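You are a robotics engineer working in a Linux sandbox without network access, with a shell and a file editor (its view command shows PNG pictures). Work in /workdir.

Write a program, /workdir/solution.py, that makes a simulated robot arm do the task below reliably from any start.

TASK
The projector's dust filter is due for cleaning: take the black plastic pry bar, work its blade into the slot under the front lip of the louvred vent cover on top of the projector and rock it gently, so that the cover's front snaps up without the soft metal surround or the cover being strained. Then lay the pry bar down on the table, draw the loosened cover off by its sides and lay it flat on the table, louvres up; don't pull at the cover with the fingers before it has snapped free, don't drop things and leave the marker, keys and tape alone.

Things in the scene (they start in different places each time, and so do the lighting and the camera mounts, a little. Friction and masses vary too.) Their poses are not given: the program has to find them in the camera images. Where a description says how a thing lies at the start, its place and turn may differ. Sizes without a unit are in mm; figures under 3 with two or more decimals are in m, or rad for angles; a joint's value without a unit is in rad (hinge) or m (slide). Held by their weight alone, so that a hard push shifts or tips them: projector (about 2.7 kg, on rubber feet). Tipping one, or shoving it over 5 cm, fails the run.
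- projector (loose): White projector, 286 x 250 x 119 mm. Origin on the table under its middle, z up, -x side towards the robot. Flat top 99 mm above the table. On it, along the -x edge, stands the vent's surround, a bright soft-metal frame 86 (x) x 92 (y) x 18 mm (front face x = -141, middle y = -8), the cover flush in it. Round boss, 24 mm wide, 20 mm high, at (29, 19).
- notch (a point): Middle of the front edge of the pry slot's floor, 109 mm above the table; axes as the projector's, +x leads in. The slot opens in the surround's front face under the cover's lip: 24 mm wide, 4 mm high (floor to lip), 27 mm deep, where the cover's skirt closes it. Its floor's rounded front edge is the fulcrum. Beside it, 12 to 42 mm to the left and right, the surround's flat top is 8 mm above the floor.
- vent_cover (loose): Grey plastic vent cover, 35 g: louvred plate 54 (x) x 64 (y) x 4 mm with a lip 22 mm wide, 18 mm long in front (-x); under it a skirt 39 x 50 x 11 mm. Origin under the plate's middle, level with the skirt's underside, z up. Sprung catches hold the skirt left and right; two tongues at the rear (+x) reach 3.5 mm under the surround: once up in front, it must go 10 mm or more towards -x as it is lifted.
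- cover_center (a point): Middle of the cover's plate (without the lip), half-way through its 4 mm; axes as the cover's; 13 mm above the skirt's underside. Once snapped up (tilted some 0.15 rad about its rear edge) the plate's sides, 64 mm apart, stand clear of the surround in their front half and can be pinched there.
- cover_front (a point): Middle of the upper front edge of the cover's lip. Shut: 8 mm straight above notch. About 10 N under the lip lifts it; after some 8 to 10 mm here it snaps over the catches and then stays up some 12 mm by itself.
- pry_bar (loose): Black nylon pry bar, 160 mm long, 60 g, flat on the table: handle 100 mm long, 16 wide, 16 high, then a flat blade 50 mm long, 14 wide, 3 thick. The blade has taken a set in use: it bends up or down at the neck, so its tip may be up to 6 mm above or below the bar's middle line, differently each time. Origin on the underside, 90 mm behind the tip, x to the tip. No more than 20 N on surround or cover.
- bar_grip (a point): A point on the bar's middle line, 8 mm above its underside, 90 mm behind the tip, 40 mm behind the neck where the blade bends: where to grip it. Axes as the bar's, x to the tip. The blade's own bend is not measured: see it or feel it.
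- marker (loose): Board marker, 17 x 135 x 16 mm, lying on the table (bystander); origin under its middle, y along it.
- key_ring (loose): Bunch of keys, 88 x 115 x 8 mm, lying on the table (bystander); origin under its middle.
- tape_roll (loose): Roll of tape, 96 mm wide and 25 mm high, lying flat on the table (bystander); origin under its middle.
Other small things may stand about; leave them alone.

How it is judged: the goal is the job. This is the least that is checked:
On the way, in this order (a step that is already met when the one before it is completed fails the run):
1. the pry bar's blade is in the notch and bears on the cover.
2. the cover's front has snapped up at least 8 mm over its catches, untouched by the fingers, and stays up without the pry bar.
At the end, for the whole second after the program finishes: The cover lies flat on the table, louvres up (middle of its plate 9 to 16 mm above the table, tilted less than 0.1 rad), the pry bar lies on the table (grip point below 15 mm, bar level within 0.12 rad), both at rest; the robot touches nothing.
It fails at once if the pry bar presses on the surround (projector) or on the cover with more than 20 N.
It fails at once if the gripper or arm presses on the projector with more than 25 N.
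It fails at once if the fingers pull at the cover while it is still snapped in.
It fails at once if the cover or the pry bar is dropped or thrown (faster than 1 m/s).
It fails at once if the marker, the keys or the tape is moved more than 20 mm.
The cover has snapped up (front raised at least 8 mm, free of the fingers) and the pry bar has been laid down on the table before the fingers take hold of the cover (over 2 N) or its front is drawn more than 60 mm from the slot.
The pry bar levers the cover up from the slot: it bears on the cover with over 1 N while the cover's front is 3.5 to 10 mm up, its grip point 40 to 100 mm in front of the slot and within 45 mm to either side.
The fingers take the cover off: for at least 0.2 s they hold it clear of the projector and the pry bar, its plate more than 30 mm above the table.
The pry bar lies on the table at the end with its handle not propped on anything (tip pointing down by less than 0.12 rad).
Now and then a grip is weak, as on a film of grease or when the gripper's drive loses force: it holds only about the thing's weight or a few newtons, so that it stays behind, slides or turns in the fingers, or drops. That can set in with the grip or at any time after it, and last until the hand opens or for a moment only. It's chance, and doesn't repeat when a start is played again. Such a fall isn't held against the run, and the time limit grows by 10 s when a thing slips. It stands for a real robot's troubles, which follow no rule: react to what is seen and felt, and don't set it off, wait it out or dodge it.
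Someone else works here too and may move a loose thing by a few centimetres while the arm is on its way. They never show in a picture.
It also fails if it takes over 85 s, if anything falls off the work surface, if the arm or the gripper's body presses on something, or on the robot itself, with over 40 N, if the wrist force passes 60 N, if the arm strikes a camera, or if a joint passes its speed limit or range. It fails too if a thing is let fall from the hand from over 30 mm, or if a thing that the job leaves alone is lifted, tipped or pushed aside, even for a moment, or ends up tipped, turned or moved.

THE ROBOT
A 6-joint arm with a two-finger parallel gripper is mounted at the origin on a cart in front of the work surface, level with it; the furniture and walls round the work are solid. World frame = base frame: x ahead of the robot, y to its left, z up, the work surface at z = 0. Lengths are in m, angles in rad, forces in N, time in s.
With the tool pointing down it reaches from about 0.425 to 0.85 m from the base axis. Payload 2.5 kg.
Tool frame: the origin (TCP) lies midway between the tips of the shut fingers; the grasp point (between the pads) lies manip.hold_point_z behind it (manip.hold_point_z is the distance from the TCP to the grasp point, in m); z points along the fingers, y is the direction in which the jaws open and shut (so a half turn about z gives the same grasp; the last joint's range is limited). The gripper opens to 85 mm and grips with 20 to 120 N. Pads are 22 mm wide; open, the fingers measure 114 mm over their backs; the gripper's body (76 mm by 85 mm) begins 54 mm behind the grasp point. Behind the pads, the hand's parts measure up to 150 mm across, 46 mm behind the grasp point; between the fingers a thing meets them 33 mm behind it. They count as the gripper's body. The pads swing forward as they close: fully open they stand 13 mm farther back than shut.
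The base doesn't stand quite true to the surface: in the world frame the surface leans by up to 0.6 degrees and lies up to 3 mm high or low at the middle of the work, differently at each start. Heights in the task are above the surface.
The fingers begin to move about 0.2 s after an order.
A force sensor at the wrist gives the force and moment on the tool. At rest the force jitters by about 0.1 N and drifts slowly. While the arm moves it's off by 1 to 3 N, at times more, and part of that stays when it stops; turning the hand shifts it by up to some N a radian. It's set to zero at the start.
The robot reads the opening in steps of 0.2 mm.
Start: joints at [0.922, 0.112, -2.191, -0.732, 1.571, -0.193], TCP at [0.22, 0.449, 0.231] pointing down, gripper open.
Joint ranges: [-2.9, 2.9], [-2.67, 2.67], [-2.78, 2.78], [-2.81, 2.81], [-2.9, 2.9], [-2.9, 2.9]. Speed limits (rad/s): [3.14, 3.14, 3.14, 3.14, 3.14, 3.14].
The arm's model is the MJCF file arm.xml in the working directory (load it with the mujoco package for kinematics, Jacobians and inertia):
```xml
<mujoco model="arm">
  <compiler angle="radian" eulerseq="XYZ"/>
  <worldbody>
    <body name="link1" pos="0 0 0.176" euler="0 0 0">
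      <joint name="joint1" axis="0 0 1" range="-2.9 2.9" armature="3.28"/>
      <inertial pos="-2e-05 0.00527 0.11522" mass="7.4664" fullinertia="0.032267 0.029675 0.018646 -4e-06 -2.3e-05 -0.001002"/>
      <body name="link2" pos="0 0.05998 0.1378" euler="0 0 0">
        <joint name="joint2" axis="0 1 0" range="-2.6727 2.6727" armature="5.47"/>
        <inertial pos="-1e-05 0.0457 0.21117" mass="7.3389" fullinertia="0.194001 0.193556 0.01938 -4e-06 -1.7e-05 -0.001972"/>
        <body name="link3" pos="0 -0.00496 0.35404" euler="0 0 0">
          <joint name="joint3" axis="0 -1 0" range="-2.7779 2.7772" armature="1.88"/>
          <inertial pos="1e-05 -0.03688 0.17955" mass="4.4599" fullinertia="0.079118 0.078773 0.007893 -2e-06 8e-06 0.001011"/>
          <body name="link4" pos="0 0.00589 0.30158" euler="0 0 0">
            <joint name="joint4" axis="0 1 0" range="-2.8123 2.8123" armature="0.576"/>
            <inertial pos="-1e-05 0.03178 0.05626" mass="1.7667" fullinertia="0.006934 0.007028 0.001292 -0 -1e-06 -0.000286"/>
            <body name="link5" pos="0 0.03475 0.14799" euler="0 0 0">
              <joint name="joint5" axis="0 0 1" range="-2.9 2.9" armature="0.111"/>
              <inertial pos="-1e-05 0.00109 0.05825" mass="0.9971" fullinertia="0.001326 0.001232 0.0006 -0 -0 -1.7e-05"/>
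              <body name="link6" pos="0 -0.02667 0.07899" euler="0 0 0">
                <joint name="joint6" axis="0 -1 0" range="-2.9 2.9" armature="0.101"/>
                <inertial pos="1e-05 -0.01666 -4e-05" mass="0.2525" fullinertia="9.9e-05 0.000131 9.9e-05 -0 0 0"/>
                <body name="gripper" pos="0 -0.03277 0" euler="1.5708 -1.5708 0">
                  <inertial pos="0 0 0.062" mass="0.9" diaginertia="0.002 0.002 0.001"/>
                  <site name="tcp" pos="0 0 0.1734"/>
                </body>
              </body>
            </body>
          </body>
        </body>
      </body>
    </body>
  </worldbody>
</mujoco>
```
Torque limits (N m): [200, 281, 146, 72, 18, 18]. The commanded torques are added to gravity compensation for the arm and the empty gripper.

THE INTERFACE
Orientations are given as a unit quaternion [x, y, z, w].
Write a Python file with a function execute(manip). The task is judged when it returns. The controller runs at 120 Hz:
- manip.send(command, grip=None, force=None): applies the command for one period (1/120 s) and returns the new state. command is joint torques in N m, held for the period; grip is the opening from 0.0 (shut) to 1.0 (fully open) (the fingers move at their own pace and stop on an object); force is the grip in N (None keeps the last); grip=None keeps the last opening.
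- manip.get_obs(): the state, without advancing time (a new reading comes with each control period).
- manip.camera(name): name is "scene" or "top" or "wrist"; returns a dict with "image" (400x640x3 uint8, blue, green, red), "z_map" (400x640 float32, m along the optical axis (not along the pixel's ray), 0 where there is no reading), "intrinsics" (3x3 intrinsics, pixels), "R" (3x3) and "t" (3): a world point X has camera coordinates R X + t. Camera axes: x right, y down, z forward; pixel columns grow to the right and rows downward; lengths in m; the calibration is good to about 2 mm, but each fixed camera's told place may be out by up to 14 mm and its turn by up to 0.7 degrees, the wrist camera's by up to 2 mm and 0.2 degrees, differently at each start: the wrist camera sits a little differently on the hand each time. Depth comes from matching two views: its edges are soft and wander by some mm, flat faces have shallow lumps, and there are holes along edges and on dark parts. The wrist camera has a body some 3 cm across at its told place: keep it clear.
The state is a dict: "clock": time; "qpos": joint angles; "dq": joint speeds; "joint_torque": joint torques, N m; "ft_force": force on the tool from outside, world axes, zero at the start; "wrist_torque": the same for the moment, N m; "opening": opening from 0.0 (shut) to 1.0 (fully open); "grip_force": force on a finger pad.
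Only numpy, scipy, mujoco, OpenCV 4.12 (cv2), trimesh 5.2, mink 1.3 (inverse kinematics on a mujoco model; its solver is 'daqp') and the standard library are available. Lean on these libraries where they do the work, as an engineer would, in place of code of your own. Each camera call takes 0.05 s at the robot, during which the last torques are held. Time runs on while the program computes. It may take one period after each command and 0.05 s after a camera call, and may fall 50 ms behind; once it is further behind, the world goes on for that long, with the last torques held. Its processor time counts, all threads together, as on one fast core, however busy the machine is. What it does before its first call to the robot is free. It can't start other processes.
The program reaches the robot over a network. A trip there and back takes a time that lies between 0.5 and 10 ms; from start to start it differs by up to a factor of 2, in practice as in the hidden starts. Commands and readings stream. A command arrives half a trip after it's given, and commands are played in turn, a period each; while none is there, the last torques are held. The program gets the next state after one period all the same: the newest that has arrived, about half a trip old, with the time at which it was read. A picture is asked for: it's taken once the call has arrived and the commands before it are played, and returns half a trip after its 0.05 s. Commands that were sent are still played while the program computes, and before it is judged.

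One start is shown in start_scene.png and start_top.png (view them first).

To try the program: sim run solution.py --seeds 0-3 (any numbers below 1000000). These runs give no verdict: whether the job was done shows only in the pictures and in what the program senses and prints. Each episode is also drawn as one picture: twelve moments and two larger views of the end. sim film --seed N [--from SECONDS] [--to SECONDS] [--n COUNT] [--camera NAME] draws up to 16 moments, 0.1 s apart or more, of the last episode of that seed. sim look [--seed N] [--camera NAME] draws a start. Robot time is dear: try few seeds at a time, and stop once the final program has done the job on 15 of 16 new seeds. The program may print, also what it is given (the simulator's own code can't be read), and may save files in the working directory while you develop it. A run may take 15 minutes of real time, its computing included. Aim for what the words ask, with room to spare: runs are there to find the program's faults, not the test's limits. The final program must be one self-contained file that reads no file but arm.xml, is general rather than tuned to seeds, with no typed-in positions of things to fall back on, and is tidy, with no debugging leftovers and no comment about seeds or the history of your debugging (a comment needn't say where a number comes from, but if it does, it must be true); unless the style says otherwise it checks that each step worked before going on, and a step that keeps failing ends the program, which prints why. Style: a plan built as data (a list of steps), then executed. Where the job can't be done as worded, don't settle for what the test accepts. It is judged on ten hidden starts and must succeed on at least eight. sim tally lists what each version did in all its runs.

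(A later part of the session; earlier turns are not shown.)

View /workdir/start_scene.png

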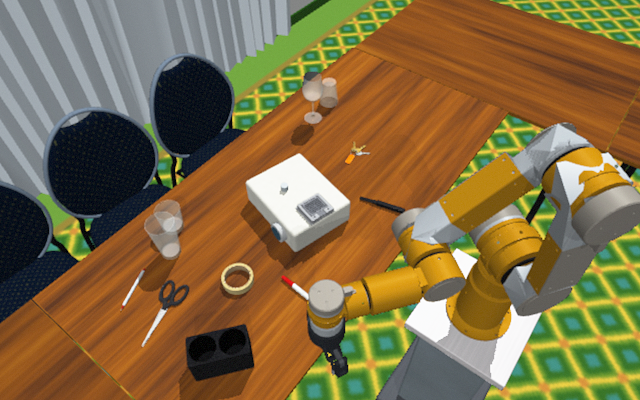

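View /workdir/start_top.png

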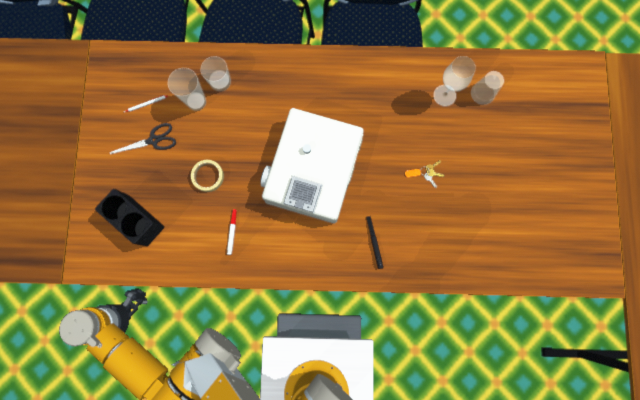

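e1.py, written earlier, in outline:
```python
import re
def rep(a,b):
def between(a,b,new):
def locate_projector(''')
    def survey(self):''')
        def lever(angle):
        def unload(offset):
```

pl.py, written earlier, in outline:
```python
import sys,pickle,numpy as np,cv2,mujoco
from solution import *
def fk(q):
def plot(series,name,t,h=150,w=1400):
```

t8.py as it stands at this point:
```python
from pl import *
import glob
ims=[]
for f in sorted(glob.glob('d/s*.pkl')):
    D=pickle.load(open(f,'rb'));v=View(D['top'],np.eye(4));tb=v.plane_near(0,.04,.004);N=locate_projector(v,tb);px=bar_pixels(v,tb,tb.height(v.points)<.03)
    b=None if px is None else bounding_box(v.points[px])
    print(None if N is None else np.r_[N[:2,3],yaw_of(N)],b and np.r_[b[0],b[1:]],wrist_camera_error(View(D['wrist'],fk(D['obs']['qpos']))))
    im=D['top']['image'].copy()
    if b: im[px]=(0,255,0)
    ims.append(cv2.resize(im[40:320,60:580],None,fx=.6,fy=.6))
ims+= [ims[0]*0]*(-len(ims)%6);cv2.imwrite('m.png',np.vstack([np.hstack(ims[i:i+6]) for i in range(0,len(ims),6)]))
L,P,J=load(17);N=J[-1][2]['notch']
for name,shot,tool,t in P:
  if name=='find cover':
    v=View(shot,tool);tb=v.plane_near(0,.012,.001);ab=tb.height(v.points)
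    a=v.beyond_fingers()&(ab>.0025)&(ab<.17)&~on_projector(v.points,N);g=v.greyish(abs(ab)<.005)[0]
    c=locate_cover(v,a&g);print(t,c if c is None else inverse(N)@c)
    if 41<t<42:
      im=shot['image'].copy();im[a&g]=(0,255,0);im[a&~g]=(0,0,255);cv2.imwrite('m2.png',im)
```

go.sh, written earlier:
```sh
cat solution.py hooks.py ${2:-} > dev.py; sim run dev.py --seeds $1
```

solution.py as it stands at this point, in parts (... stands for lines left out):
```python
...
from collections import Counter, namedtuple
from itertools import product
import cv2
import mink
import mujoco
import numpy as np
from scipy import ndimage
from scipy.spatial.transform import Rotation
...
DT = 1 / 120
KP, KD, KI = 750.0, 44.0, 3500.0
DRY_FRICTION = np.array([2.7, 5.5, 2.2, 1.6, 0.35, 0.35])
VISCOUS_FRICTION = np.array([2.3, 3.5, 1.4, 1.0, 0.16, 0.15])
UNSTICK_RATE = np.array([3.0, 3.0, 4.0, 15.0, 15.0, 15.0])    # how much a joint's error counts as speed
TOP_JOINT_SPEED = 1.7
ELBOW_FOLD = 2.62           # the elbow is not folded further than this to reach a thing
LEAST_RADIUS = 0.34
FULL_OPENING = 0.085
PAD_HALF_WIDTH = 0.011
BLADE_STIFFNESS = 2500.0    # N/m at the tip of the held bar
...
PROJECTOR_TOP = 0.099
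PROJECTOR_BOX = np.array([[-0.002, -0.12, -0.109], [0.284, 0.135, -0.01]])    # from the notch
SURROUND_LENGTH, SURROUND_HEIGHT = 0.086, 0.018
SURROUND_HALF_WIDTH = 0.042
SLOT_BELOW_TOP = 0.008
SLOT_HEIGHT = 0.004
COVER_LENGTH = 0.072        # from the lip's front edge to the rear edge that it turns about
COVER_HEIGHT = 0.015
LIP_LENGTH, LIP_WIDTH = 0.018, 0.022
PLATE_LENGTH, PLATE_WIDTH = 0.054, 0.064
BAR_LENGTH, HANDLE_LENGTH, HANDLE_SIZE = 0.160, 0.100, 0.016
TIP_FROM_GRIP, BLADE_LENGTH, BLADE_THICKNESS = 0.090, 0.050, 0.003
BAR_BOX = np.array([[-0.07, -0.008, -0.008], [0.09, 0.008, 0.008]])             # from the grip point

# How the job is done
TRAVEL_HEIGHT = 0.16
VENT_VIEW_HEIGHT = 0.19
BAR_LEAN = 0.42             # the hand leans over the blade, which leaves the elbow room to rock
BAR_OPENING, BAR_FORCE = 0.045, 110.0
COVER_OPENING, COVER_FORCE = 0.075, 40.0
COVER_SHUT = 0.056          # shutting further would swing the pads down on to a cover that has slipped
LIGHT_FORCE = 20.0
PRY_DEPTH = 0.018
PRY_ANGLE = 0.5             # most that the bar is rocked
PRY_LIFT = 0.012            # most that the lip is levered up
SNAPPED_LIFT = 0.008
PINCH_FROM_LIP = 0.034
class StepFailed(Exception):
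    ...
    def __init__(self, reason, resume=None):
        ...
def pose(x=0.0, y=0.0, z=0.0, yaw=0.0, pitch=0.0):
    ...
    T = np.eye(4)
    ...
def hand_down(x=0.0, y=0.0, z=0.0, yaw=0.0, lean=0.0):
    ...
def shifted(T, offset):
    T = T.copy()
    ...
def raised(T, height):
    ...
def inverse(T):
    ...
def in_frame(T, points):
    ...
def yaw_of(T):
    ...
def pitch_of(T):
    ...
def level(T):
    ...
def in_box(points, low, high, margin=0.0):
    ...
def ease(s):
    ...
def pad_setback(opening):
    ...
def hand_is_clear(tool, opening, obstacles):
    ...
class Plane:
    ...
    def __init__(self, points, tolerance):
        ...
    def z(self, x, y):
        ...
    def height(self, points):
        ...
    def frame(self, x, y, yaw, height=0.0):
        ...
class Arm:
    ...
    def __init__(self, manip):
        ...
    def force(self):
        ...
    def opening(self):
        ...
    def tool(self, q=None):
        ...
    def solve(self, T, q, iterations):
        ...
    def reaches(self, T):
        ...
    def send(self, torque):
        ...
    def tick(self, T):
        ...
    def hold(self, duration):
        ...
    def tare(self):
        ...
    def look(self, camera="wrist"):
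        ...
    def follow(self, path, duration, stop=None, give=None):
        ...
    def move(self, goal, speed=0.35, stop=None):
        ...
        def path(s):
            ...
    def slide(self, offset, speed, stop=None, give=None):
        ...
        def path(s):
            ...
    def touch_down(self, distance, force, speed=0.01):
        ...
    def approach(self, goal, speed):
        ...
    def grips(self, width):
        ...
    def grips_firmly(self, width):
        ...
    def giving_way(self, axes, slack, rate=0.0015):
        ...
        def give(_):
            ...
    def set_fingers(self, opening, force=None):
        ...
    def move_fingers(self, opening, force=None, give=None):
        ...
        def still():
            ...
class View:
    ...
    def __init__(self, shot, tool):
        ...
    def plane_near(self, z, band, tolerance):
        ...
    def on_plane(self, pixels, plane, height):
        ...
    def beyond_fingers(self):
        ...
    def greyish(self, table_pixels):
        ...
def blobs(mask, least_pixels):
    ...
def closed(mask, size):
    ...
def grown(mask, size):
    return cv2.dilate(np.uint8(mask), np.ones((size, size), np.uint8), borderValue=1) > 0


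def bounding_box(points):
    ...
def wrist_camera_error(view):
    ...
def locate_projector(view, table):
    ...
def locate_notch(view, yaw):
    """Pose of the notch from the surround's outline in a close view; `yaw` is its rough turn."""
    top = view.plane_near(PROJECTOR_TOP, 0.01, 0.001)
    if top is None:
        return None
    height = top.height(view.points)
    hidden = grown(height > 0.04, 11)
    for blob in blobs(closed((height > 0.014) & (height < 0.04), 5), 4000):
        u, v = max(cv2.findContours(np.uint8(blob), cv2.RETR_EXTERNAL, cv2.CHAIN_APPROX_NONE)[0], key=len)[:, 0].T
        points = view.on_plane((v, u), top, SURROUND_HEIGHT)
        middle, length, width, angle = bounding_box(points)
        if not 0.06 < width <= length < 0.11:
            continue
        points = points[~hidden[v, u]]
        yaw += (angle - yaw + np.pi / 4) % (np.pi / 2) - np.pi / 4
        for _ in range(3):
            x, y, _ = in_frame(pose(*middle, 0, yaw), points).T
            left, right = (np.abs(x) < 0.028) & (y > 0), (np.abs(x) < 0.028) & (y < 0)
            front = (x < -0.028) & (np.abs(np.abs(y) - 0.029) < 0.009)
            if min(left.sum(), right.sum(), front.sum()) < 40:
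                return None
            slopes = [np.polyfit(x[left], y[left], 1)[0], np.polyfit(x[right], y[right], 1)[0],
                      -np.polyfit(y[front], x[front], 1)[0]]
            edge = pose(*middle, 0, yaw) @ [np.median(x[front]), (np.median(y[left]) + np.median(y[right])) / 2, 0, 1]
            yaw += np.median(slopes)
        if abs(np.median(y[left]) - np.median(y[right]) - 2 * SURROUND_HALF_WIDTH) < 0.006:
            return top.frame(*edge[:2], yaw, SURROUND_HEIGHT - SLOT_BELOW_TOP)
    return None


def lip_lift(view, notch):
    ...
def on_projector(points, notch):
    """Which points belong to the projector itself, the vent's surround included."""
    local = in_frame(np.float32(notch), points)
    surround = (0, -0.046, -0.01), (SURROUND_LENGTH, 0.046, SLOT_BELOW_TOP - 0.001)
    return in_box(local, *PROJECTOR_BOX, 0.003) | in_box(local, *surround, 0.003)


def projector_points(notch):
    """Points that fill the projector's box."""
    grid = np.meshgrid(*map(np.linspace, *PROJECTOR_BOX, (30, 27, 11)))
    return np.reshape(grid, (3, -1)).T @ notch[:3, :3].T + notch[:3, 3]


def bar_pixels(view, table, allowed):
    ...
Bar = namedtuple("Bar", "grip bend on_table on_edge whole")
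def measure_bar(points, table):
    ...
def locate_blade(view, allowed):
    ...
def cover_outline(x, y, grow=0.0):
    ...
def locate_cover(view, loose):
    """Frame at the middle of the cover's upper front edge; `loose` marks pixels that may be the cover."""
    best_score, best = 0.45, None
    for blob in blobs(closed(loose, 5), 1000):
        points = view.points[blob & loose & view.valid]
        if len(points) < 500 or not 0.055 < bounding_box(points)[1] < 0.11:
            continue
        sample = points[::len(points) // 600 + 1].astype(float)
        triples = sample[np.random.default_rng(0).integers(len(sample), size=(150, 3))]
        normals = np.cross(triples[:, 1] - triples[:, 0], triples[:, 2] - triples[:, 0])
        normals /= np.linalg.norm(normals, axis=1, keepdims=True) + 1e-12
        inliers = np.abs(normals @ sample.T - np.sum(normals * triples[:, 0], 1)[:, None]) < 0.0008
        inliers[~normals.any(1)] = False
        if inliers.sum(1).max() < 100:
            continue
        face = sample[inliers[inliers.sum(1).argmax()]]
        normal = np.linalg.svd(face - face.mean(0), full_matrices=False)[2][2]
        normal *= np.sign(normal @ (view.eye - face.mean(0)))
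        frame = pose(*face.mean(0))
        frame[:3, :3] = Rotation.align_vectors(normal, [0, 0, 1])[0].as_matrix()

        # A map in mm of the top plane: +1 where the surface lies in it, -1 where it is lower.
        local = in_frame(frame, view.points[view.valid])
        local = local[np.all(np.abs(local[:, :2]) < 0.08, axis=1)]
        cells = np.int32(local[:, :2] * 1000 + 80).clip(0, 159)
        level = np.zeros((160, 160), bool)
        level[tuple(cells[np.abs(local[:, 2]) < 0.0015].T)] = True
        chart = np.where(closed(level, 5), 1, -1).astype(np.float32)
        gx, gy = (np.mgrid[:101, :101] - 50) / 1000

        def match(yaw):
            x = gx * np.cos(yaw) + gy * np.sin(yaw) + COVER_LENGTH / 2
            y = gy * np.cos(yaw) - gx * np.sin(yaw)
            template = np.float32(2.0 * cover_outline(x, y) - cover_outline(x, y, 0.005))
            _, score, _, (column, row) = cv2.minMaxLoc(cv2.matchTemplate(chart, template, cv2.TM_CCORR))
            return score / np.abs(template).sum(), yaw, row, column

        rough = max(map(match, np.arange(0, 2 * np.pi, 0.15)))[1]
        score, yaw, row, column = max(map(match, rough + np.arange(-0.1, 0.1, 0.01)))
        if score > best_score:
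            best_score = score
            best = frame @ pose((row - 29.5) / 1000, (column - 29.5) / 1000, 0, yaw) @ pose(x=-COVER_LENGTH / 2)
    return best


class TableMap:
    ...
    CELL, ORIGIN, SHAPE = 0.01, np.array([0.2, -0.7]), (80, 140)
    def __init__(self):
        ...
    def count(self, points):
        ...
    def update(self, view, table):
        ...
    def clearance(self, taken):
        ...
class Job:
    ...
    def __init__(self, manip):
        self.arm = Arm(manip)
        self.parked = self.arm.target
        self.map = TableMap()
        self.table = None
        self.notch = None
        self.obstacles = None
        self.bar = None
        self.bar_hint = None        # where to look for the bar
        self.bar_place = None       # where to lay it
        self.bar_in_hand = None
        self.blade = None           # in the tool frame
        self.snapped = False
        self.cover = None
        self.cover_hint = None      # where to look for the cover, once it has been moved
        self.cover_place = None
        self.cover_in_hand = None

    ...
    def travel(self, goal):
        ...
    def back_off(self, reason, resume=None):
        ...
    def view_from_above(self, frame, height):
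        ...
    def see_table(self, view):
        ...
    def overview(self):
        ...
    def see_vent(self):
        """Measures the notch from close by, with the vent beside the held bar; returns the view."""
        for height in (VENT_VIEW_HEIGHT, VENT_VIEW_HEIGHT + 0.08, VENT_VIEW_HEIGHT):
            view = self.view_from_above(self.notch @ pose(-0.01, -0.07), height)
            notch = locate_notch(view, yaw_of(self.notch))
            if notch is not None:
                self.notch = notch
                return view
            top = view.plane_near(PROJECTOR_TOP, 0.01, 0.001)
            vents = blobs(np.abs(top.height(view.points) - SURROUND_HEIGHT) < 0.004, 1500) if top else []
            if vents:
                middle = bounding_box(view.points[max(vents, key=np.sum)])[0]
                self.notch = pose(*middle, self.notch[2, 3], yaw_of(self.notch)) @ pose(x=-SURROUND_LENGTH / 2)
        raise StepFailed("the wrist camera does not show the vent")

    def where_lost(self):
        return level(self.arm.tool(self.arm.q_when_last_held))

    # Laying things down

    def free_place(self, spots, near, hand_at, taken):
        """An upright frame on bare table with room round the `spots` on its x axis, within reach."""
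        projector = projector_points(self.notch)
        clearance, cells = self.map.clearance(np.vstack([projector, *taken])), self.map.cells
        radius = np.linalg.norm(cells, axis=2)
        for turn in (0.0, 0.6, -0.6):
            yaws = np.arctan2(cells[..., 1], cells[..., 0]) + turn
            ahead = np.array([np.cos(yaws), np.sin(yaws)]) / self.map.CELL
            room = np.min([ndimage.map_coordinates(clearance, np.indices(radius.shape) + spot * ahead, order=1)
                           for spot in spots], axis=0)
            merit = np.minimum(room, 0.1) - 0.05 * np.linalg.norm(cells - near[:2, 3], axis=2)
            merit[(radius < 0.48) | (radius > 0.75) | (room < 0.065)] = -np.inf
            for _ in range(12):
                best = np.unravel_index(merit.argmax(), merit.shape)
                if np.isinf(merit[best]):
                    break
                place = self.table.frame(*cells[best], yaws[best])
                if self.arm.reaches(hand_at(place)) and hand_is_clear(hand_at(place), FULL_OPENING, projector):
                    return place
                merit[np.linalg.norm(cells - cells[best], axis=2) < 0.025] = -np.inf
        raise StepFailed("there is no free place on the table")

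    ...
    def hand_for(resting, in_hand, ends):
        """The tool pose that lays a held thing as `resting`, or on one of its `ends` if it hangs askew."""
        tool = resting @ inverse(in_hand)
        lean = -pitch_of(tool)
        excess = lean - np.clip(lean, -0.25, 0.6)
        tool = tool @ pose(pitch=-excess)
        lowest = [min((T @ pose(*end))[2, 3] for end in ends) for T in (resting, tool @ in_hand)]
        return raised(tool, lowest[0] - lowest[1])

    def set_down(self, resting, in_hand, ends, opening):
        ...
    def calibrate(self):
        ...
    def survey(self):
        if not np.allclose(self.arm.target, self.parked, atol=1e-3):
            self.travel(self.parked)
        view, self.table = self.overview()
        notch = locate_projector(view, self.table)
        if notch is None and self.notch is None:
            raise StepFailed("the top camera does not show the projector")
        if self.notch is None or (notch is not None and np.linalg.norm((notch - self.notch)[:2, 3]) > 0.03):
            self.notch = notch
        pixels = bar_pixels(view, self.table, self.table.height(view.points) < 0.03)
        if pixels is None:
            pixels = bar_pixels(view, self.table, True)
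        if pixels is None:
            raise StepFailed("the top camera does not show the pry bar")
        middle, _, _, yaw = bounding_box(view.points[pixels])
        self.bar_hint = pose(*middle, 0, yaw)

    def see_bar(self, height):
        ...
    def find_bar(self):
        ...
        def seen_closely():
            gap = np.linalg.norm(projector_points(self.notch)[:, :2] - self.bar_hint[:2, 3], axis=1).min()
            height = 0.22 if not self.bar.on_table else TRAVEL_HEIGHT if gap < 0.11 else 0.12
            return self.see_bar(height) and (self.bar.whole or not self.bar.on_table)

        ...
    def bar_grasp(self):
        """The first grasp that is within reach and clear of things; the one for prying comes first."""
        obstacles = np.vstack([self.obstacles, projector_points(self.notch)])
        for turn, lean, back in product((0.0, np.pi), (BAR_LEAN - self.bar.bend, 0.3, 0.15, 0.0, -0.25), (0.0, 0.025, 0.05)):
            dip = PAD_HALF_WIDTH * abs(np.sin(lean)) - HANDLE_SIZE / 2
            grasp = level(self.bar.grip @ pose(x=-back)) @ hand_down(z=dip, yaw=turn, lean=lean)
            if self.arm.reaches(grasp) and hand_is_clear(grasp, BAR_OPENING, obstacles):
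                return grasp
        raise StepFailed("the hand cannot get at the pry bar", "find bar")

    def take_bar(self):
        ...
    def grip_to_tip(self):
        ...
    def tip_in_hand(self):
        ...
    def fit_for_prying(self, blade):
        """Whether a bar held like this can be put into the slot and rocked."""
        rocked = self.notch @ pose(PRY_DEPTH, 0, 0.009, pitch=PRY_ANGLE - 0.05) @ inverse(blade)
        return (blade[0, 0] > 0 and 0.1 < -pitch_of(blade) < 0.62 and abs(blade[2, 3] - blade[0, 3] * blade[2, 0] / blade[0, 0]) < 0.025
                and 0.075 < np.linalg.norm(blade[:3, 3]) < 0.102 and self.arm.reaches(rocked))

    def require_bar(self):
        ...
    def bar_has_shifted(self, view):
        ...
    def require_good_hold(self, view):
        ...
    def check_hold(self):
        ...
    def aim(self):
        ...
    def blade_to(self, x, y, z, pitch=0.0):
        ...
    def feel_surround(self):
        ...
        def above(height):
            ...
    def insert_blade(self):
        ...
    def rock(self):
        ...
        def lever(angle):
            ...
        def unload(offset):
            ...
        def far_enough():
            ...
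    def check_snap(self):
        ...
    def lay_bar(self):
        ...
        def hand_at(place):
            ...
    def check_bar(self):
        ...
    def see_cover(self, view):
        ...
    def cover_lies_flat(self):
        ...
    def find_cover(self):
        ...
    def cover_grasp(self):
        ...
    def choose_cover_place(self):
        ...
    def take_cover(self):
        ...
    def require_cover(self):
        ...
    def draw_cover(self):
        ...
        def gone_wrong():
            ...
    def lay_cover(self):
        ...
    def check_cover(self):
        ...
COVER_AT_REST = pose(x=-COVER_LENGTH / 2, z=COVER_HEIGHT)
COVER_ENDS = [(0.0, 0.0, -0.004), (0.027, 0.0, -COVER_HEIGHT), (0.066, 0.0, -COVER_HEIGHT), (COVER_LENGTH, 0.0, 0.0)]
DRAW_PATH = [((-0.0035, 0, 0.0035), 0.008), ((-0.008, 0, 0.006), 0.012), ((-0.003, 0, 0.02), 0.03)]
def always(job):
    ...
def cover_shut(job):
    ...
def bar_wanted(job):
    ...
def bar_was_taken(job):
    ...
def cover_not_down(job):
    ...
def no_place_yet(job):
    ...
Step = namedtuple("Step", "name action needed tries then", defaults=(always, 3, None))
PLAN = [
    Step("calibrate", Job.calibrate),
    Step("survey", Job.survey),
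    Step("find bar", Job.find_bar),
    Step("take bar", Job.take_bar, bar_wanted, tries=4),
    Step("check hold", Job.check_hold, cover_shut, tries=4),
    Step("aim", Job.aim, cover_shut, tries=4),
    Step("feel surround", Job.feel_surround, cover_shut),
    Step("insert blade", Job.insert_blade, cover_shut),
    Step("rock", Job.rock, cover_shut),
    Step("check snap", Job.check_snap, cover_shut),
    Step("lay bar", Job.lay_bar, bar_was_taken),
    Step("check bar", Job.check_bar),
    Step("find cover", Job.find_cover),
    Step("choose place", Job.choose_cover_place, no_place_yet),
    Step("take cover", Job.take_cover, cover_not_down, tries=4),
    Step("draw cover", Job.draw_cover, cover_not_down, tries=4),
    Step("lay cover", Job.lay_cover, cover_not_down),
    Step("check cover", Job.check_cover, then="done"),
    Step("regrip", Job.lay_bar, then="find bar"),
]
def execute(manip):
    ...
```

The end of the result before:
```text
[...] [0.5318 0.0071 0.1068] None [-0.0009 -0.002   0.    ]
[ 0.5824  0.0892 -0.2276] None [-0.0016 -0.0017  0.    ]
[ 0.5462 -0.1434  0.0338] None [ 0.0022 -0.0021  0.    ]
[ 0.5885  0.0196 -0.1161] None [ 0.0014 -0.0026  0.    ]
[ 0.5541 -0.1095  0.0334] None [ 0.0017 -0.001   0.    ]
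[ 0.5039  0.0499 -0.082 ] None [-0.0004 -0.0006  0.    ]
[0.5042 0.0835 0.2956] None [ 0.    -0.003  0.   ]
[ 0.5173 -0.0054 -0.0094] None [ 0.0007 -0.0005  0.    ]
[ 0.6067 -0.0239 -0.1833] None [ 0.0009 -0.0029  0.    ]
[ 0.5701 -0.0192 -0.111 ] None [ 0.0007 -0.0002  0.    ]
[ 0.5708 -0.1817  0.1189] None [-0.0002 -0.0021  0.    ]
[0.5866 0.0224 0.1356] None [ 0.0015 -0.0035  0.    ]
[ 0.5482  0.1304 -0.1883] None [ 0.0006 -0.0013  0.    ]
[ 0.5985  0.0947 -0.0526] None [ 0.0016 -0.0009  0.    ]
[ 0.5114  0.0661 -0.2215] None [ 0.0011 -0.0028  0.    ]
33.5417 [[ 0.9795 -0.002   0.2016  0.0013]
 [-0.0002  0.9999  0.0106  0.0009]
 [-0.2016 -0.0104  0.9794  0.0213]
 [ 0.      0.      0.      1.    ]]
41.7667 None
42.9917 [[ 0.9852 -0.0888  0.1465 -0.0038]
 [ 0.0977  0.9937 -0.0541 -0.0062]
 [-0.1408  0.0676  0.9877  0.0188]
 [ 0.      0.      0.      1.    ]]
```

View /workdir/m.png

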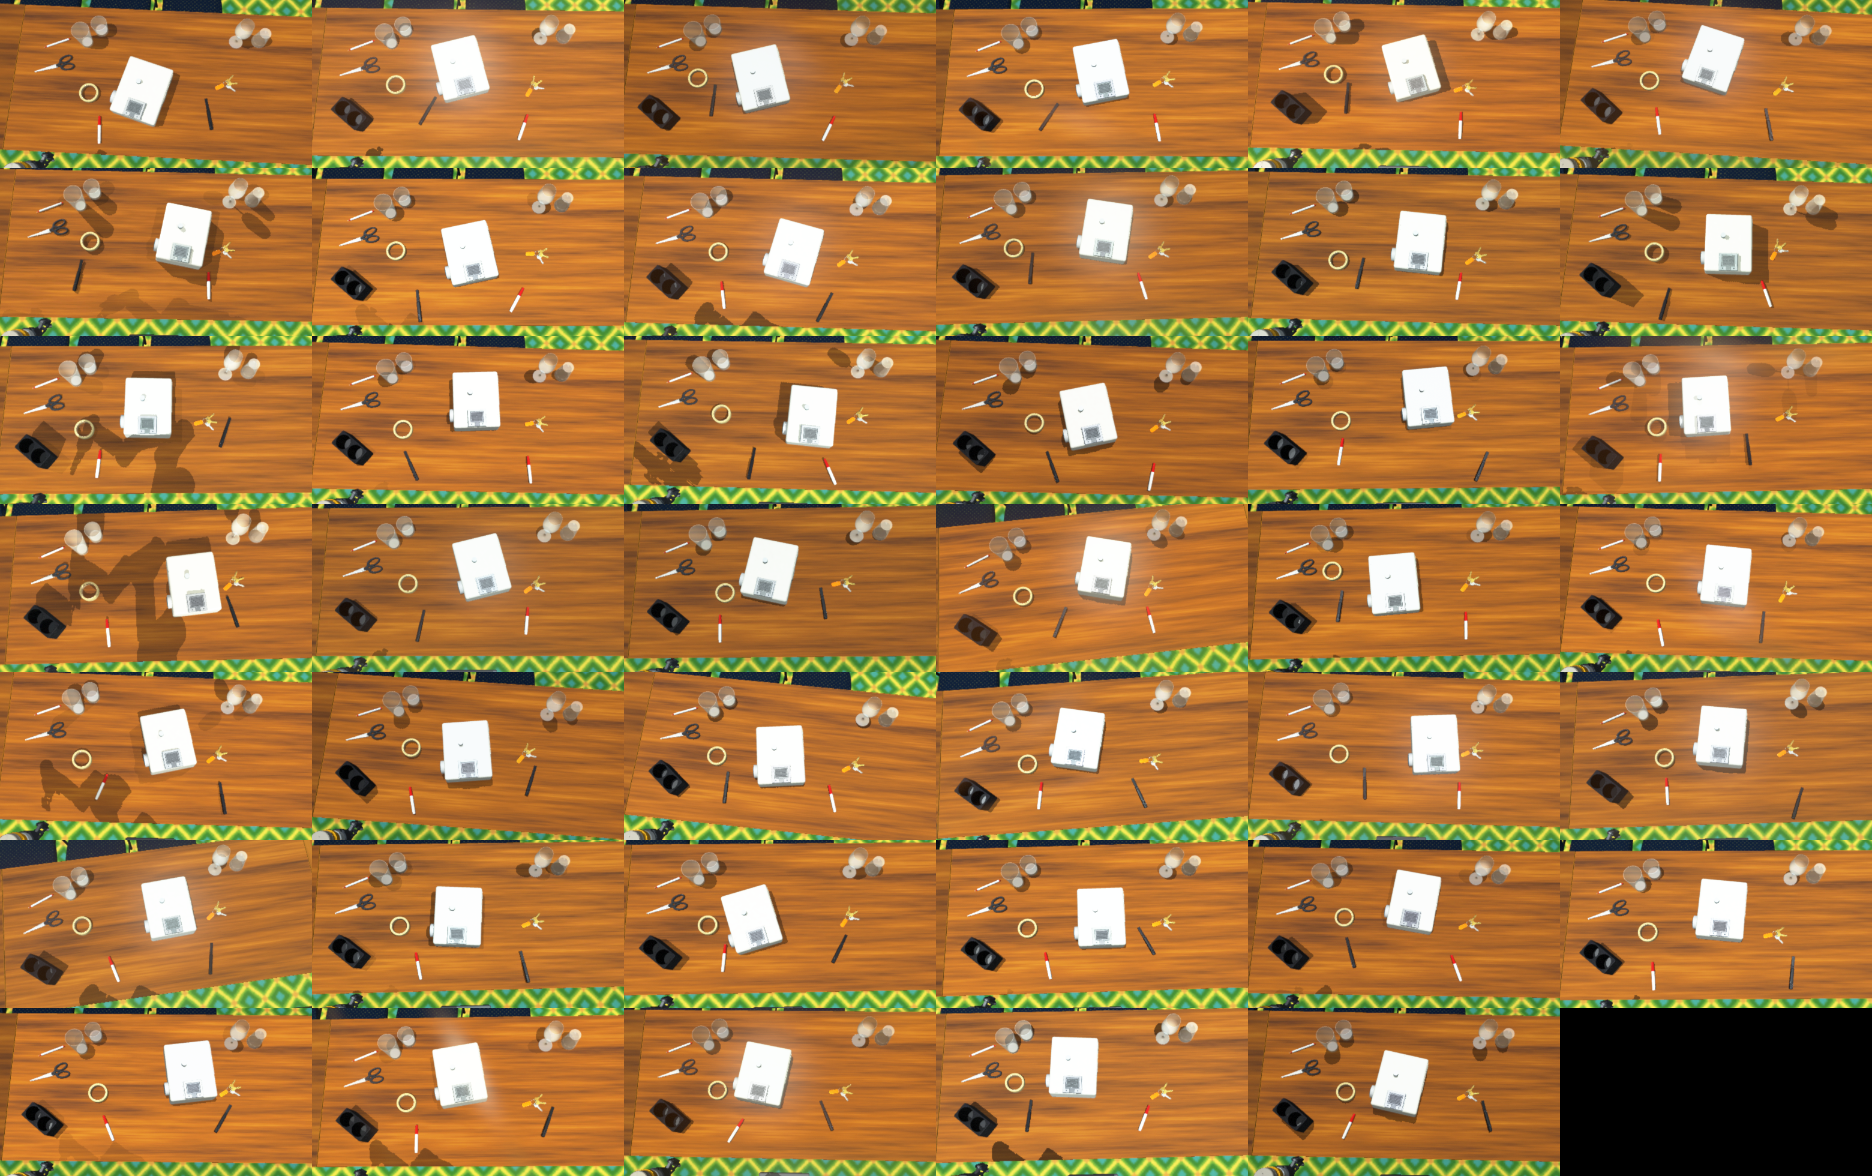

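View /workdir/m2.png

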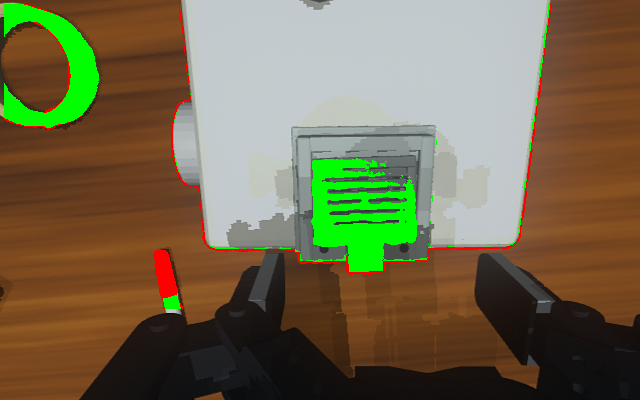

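```bash
cd /workdir; cat > e7.py <<'E'
import e1
from e1 import rep,between
rep(", borderValue=1) > 0",") > 0")
rep("    hidden = grown(height > 0.04, 11)\n","    hidden = np.pad(grown(height > 0.04, 11)[4:-4, 4:-4], 4, constant_values=True)\n")
rep("blobs(closed(loose, 5), 1000)","blobs(grown(~grown(~closed(loose, 5), 7), 7), 1000)")
open('solution.py','w').write(e1.s)
E
python e7.py; for s in 15 $(seq 100 139); do f=$(sim look --seed $s --camera top | cut -d' ' -f2); mv $f d/look$s.png; done
cat > t9.py <<'E'
from pl import *
import glob,solution
looks={int(f[6:-4]):cv2.resize(cv2.imread(f),(160,100),interpolation=cv2.INTER_AREA).astype(float) for f in glob.glob('d/look*.png')}
class M:
    def get_obs(s):return D['obs']
for f in sorted(glob.glob('d/s*.pkl')):
    D=pickle.load(open(f,'rb'));sm=cv2.resize(D['top']['image'],(160,100),interpolation=cv2.INTER_AREA);seed=min(looks,key=lambda k:abs(looks[k]-sm).mean())
    v=View(D['top'],np.eye(4));tb=v.plane_near(0,.04,.004);N=locate_projector(v,tb);px=bar_pixels(v,tb,tb.height(v.points)<.03)
    if px is None: print(seed,'NO BAR');continue
    mid,l,w,yaw=bounding_box(v.points[px]);yaw=(yaw+np.pi/2)%np.pi-np.pi/2
    j=Job(M());j.notch=N;j.table=Plane(np.random.rand(50,3)*[1,1,0],.01);j.map.update(v,tb);out=[]
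    h=tb.height(v.points);j.obstacles=v.points[(h>.03)&(h<.15)&~on_projector(v.points,N)&~grown(h>.15,9)&~grown(h<.03,3)]
    for bend in (-.12,.12):
      j.bar=Bar(pose(*mid,.008,yaw)@pose(x=-.01),bend,True,False,True)
      try:
        g=j.bar_grasp();j.bar_in_hand=inverse(g)@j.bar.grip;b=j.tip_in_hand()
        T=N@pose(PRY_DEPTH,0,.009,pitch=PRY_ANGLE-.05)@inverse(b);q=j.arm.solve(T,np.array([0,.2,-2.1,-.7,1.57,0]),15)
        out.append(f'lean {-pitch_of(g):.2f} x {j.bar_in_hand[0,3]:.3f} fit {j.fit_for_prying(b)} q3 {q[2]:.2f}')
      except StepFailed as e: out.append(str(e))
    j.cover=N@pose(z=.021,pitch=-.19);j.overview=lambda:0;j.choose_cover_place()
    print(seed,np.r_[N[:2,3],mid,l,w].round(3),out,j.cover_place[:2,3])
E
python t9.py | sort -n; python t8.py | tail -13
```

```text
15 [ 0.607  0.082  0.447 -0.242  0.157  0.017] ['lean 0.54 x -0.001 fit True q3 -2.14', 'lean 0.30 x -0.001 fit True q3 -2.16'] [0.505 0.115]
100 [ 0.587 -0.073  0.48   0.135  0.157  0.015] ['lean 0.54 x -0.001 fit True q3 -2.24', 'lean 0.30 x -0.001 fit True q3 -2.25'] [0.485 0.005]
101 [ 0.593 -0.047  0.408  0.273  0.158  0.016] ['lean 0.54 x -0.001 fit True q3 -2.23', 'lean 0.30 x -0.001 fit True q3 -2.24'] [ 0.495 -0.085]
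102 [ 0.588  0.02   0.394 -0.36   0.158  0.017] ['lean 0.54 x -0.001 fit True q3 -2.25', 'lean 0.30 x -0.001 fit True q3 -2.26'] [0.475 0.075]
103 [ 0.498 -0.014  0.382  0.26   0.157  0.016] ['lean 0.54 x -0.001 fit True q3 -2.56', 'lean 0.30 x -0.001 fit True q3 -2.57'] [ 0.545 -0.235]
104 [ 0.553  0.104  0.534 -0.188  0.16   0.017] ['lean 0.54 x -0.001 fit True q3 -2.32', 'lean 0.30 x -0.001 fit True q3 -2.33'] [0.455 0.165]
105 [ 0.517 -0.005  0.543 -0.232  0.157  0.017] ['lean 0.54 x 0.020 fit False q3 -2.56', 'lean 0.30 x -0.001 fit True q3 -2.51'] [0.695 0.225]
106 [ 0.557  0.021  0.58  -0.369  0.157  0.017] ['lean 0.54 x -0.001 fit True q3 -2.36', 'lean 0.30 x -0.001 fit True q3 -2.37'] [ 0.465 -0.155]
107 [ 0.517 -0.004  0.54  -0.317  0.159  0.015] ['lean 0.54 x -0.001 fit True q3 -2.50', 'lean 0.30 x -0.001 fit True q3 -2.51'] [ 0.445 -0.185]
108 [ 0.53  -0.049  0.519  0.229  0.156  0.018] ['lean 0.54 x -0.001 fit True q3 -2.45', 'lean 0.30 x -0.001 fit True q3 -2.46'] [0.695 0.175]
109 [ 0.57  -0.019  0.404 -0.377  0.158  0.019] ['lean 0.54 x -0.001 fit True q3 -2.31', 'lean 0.30 x -0.001 fit True q3 -2.33'] [0.475 0.105]
110 [ 0.518 -0.056  0.359  0.244  0.157  0.016] ['lean 0.54 x -0.001 fit True q3 -2.48', 'lean 0.30 x -0.001 fit True q3 -2.50'] [0.525 0.175]
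111 [ 0.51  -0.182  0.515 -0.364  0.157  0.017] ['lean 0.15 x 0.024 fit False q3 -2.57', 'lean 0.15 x 0.024 fit False q3 -2.55'] [ 0.405 -0.265]
112 [ 0.468  0.15   0.515 -0.225  0.154  0.016] ['lean 0.54 x -0.001 fit True q3 -2.53', 'lean 0.30 x -0.001 fit True q3 -2.54'] [ 0.475 -0.095]
113 [ 0.546 -0.143  0.49   0.204  0.155  0.013] ['lean 0.54 x -0.001 fit True q3 -2.32', 'lean 0.30 x -0.001 fit True q3 -2.34'] [0.475 0.075]
114 [ 0.571 -0.182  0.485 -0.338  0.158  0.016] ['lean 0.54 x -0.001 fit True q3 -2.19', 'lean 0.30 x -0.001 fit True q3 -2.20'] [ 0.465 -0.185]
115 [ 0.549 -0.052  0.471  0.226  0.157  0.015] ['lean 0.54 x -0.001 fit True q3 -2.37', 'lean 0.30 x -0.001 fit True q3 -2.39'] [ 0.455 -0.155]
116 [0.519 0.06  0.552 0.327 0.159 0.014] ['lean 0.54 x -0.001 fit True q3 -2.48', 'lean 0.30 x -0.001 fit True q3 -2.49'] [ 0.465 -0.125]
117 [ 0.495 -0.114  0.4    0.167  0.157  0.017] ['lean 0.54 x -0.001 fit True q3 -2.53', 'lean 0.30 x -0.001 fit True q3 -2.54'] [ 0.425 -0.315]
118 [ 0.607 -0.024  0.491  0.267  0.159  0.015] ['lean 0.54 x -0.001 fit True q3 -2.18', 'lean 0.30 x -0.001 fit True q3 -2.20'] [0.505 0.015]
119 [ 0.582  0.089  0.436 -0.221  0.158  0.016] ['lean 0.54 x -0.001 fit True q3 -2.23', 'lean 0.30 x -0.001 fit True q3 -2.24'] [0.475 0.115]
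120 [ 0.59  -0.153  0.39  -0.412  0.157  0.019] ['lean 0.54 x -0.001 fit True q3 -2.17', 'lean 0.30 x -0.001 fit True q3 -2.18'] [ 0.485 -0.175]
121 [ 0.554 -0.11   0.414 -0.284  0.156  0.015] ['lean 0.54 x -0.001 fit True q3 -2.33', 'lean 0.30 x -0.001 fit True q3 -2.34'] [0.485 0.105]
122 [ 0.565 -0.06   0.537  0.286  0.156  0.013] ['lean 0.54 x -0.001 fit True q3 -2.32', 'lean 0.30 x -0.001 fit True q3 -2.34'] [0.475 0.075]
123 [ 0.567 -0.093  0.501  0.4    0.157  0.016] ['lean 0.54 x -0.001 fit True q3 -2.30', 'lean 0.30 x -0.001 fit True q3 -2.32'] [0.485 0.055]
124 [0.532 0.007 0.494 0.278 0.157 0.016] ['lean 0.54 x -0.001 fit True q3 -2.45', 'lean 0.30 x -0.001 fit True q3 -2.46'] [ 0.635 -0.205]
125 [ 0.548  0.13   0.492 -0.211  0.156  0.017] ['lean 0.54 x -0.001 fit True q3 -2.32', 'lean 0.30 x -0.001 fit True q3 -2.33'] [ 0.475 -0.075]
126 [ 0.504  0.083  0.499 -0.31   0.159  0.015] ['lean 0.54 x -0.001 fit True q3 -2.52', 'lean 0.30 x -0.001 fit True q3 -2.53'] [ 0.475 -0.115]
127 [ 0.585 -0.073  0.44   0.258  0.158  0.014] ['lean 0.54 x -0.001 fit True q3 -2.23', 'lean 0.30 x -0.001 fit True q3 -2.24'] [ 0.485 -0.105]
128 [0.599 0.095 0.503 0.315 0.158 0.015] ['lean 0.54 x -0.001 fit True q3 -2.18', 'lean 0.30 x -0.001 fit True q3 -2.20'] [0.495 0.095]
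129 [ 0.511 -0.007  0.403  0.187  0.158  0.014] ['lean 0.54 x -0.001 fit True q3 -2.51', 'lean 0.30 x -0.001 fit True q3 -2.53'] [ 0.455 -0.185]
130 [ 0.504  0.05   0.395 -0.282  0.159  0.019] ['lean 0.54 x -0.001 fit True q3 -2.53', 'lean 0.30 x -0.001 fit True q3 -2.54'] [ 0.455 -0.165]
131 [ 0.511  0.066  0.501 -0.402  0.157  0.018] ['lean 0.54 x -0.001 fit True q3 -2.49', 'lean 0.30 x -0.001 fit True q3 -2.50'] [ 0.485 -0.155]
132 [ 0.562 -0.101  0.432 -0.354  0.157  0.015] ['lean 0.54 x -0.001 fit True q3 -2.30', 'lean 0.30 x -0.001 fit True q3 -2.31'] [ 0.465 -0.165]
133 [ 0.576  0.058  0.502 -0.149  0.156  0.016] ['lean 0.54 x -0.001 fit True q3 -2.28', 'lean 0.30 x -0.001 fit True q3 -2.30'] [0.475 0.075]
134 [ 0.587  0.022  0.496 -0.386  0.158  0.018] ['lean 0.54 x -0.001 fit True q3 -2.26', 'lean 0.30 x -0.001 fit True q3 -2.27'] [ 0.485 -0.005]
135 [ 0.55  -0.072  0.532  0.289  0.156  0.014] ['lean 0.54 x -0.001 fit True q3 -2.35', 'lean 0.30 x -0.001 fit True q3 -2.36'] [ 0.465 -0.165]
136 [ 0.554 -0.023  0.449 -0.219  0.157  0.014] ['lean 0.54 x -0.001 fit True q3 -2.37', 'lean 0.30 x -0.001 fit True q3 -2.38'] [0.455 0.155]
137 [0.479 0.056 0.526 0.337 0.159 0.017] ['lean 0.54 x -0.001 fit True q3 -2.61', 'lean 0.30 x -0.001 fit False q3 -2.63'] [ 0.475 -0.165]
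138 [0.58  0.001 0.512 0.194 0.157 0.017] ['lean 0.30 x 0.022 fit False q3 -2.45', 'lean 0.30 x 0.022 fit False q3 -2.36'] [ 0.485 -0.065]
139 [ 0.517 -0.029  0.394 -0.222  0.157  0.016] ['lean 0.54 x -0.001 fit True q3 -2.49', 'lean 0.30 x -0.001 fit True q3 -2.50'] [0.465 0.155]
[ 0.5114  0.0661 -0.2215] [ 0.5007 -0.4024  0.1568  0.018   0.2289] [ 0.0011 -0.0028  0.    ]
33.5417 [[ 0.98   -0.0012  0.1991  0.0011]
 [ 0.0006  1.      0.0032  0.0003]
 [-0.1991 -0.003   0.98    0.0214]
 [ 0.      0.      0.      1.    ]]
41.7667 [[ 0.9896 -0.0296  0.1405 -0.0037]
 [ 0.0379  0.9977 -0.0563 -0.0042]
 [-0.1385  0.0611  0.9885  0.0192]
 [ 0.      0.      0.      1.    ]]
42.9917 [[ 0.9838 -0.0892  0.1555 -0.0038]
 [ 0.0972  0.9943 -0.0444 -0.0059]
 [-0.1506  0.0588  0.9868  0.0191]
 [ 0.      0.      0.      1.    ]]
```

```bash
cd /workdir; cat > e8.py <<'E'
import e1
from e1 import rep,between
between("        obstacles = np.vstack([self.obstacles","            dip =",'''        obstacles = np.vstack([self.obstacles, self.projector()])
        best_lean = np.interp(np.linalg.norm(self.notch[:2, 3]), *BAR_LEAN) - self.bar.bend
        for turn, back, lean in product((0.0, np.pi), (0.0, 0.025, 0.05), (best_lean, 0.3, 0.15, 0.0, -0.25)):
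''')
rep("BAR_LEAN = 0.42             # the hand leans over the blade, which leaves the elbow room to rock\n",
"# The hand leans over the blade to leave the elbow room to rock: more so, the nearer the slot is.\nBAR_LEAN = (0.48, 0.54), (0.54, 0.42)\n")
rep("0.1 < -pitch_of(blade) < 0.62","0.1 < -pitch_of(blade) < 0.66")
rep("np.clip(lean, -0.25, 0.6)","np.clip(lean, -0.25, 0.7)")
rep("def projector_points(notch):\n","def projector_points(notch, margin):\n")
rep("    grid = np.meshgrid(*map(np.linspace, *PROJECTOR_BOX, (30, 27, 11)))","    box = PROJECTOR_BOX + np.outer([-1, 1], [margin, margin, 0])\n    grid = np.meshgrid(*map(np.linspace, *box, (30, 27, 11)))")
e1.s=e1.s.replace("projector_points(self.notch)","self.projector()")
rep("        self.notch = None\n","        self.notch = None\n        self.notch_doubt = 0.015    # until the wrist camera has measured it\n")
rep("                self.notch = notch\n                return view","                self.notch, self.notch_doubt = notch, 0.0\n                return view")
rep("            self.notch = notch\n        pixels","            self.notch, self.notch_doubt = notch, 0.015\n        pixels")
rep("    def where_lost(self):","    def projector(self):\n        return projector_points(self.notch, self.notch_doubt)\n\n    def where_lost(self):")
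open('solution.py','w').write(e1.s)
E
python e8.py; python t9.py | sort -n | grep -E "False|-2.5[5-9]|-2.6|cannot"; sh go.sh 15,111,137,138,110
```

```text
105 [ 0.517 -0.005  0.543 -0.232  0.157  0.017] ['lean 0.15 x -0.001 fit False q3 -2.58', 'lean 0.15 x -0.001 fit True q3 -2.60'] [ 0.705 -0.255]
111 [ 0.51  -0.182  0.515 -0.364  0.157  0.017] ['lean -0.25 x 0.026 fit False q3 -2.44', 'lean -0.25 x 0.026 fit False q3 -2.59'] [ 0.395 -0.275]
129 [ 0.511 -0.007  0.403  0.187  0.158  0.014] ['lean 0.15 x -0.001 fit False q3 -2.62', 'lean 0.15 x -0.001 fit True q3 -2.61'] [ 0.445 -0.205]
138 [0.58  0.001 0.512 0.194 0.157 0.017] ['lean -0.25 x 0.001 fit False q3 -2.25', 'lean -0.25 x 0.001 fit False q3 -2.42'] [ 0.475 -0.075]
seed 15: ran (49.96 s, 0.57 s of it while the program computed)
  peaks (forces smoothed over 0.04 s; joint_speed as a share of its limit): {'wrist_N': 4.11, 'joint_speed': 0.55}
  printed:
     lift 0.1 [0.6076 0.0732 0.1076]; lift 13.0 [0.6079 0.0734 0.1077]; lift 13.0 [0.6076 0.0732 0.1076];Done after 48.0 s.
    log 20 calibrate@0.0 survey@0.2 find bar@0.5 take bar@4.4 check hold@8.6 aim@8.8 feel surround@11.2 insert blade@14.3 rock@17.3 check snap@23.8 lay bar@25.4 check bar@31.2 find cover@32.2 choose place@34.4 take cover@34.8 draw cover@38.8 lay cover@41.3 check cover@46.8
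    maxF take bar:4.7 feel surround:1.7 insert blade:1.3 rock:3.2 lay bar:3.1 take cover:4.5 draw cover:3.9 lay cover:3.4 q3 -2.4
seed 111: ran (61.96 s, 0.53 s of it while the program computed)
  peaks (forces smoothed over 0.04 s; joint_speed as a share of its limit): {'wrist_N': 5.43, 'joint_speed': 0.55}
  printed:
    9.0 s, check hold: the pry bar does not sit firmly in the fingers
     lift -0.1 [ 0.5086 -0.1678  0.1123]; lift 13.6 [ 0.5089 -0.1677  0.1124]; lift 13.7 [ 0.5085 -0.1672  0.1123];Done after 60.0 s.
    log 22 calibrate@0.0 survey@0.2 find bar@0.5 take bar@4.5 check hold@8.8 regrip@9.0 find bar@15.4 take bar@16.4 check hold@20.7 aim@20.9 feel surround@23.6 insert blade@26.7 rock@29.6 check snap@36.0 lay bar@37.2 check bar@43.2 find cover@44.3 choose place@46.5 take cover@46.9 draw cover@50.9 lay cover@53.5 check cover@58.6
    maxF take bar:8.1 regrip:3.2 feel surround:2.3 insert blade:1.2 rock:3.9 lay bar:5.0 take cover:4.0 draw cover:1.9 lay cover:3.3 q3 -2.53
seed 137: stopped at 8.32 s: the force at the wrist passed 60 N (8.32 s)
  peaks (forces smoothed over 0.04 s; joint_speed as a share of its limit): {'wrist_N': 67.2, 'joint_speed': 1.03}; upsets: ['pry_bar was moved 26 mm at 1.2 s']
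  printed:
    log 19 calibrate@0.0 survey@0.2 find bar@0.5 take bar@3.2
    maxF take bar:38.3 q3 -2.2
seed 138: ran (61.33 s, 0.54 s of it while the program computed)
  peaks (forces smoothed over 0.04 s; joint_speed as a share of its limit): {'wrist_N': 4.49, 'joint_speed': 0.55}
  printed:
    7.6 s, check hold: the pry bar is not held right for prying
     lift 0.1 [0.5778 0.0072 0.1066]; lift 13.8 [0.5777 0.0068 0.1065]; lift 13.7 [0.5781 0.007  0.1065];Done after 59.4 s.
    log 23 calibrate@0.0 survey@0.2 find bar@0.5 take bar@3.2 check hold@7.4 regrip@7.6 find bar@13.9 take bar@14.9 check hold@19.1 aim@19.3 feel surround@21.9 insert blade@25.1 rock@28.0 check snap@34.5 lay bar@36.0 check bar@42.1 find cover@43.1 choose place@45.5 take cover@45.8 draw cover@49.9 lay cover@52.5 check cover@58.0
    maxF take bar:6.9 regrip:4.1 feel surround:2.5 insert blade:1.3 rock:3.7 lay bar:4.8 take cover:3.9 draw cover:2.4 lay cover:3.6 q3 -2.51
seed 110: ran (48.38 s, 0.46 s of it while the program computed)
  peaks (forces smoothed over 0.04 s; joint_speed as a share of its limit): {'wrist_N': 4.47, 'joint_speed': 0.5}
  printed:
     lift 0.1 [ 0.5397 -0.0549  0.1097]; lift 13.6 [ 0.5398 -0.0552  0.1096]; lift 13.6 [ 0.5396 -0.0551  0.1096];Done after 46.5 s.
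    log 21 calibrate@0.0 survey@0.2 find bar@0.5 take bar@3.1 check hold@7.3 aim@7.6 feel surround@10.1 insert blade@13.2 rock@16.1 check snap@22.5 lay bar@23.6 check bar@29.7 find cover@30.7 choose place@33.0 take cover@33.3 draw cover@37.5 lay cover@40.0 check cover@45.4
    maxF take bar:6.1 feel surround:2.1 insert blade:1.1 rock:4.0 lay bar:4.7 take cover:4.0 draw cover:2.0 lay cover:3.6 q3 -2.48
seed 15 drawn, picture: /workdir/pics/film_67_15.png
seed 110 drawn, picture: /workdir/pics/film_67_110.png
seed 111 drawn, picture: /workdir/pics/film_67_111.png
seed 137 drawn, picture: /workdir/pics/film_67_137.png
seed 138 drawn, picture: /workdir/pics/film_67_138.png
5 run
```

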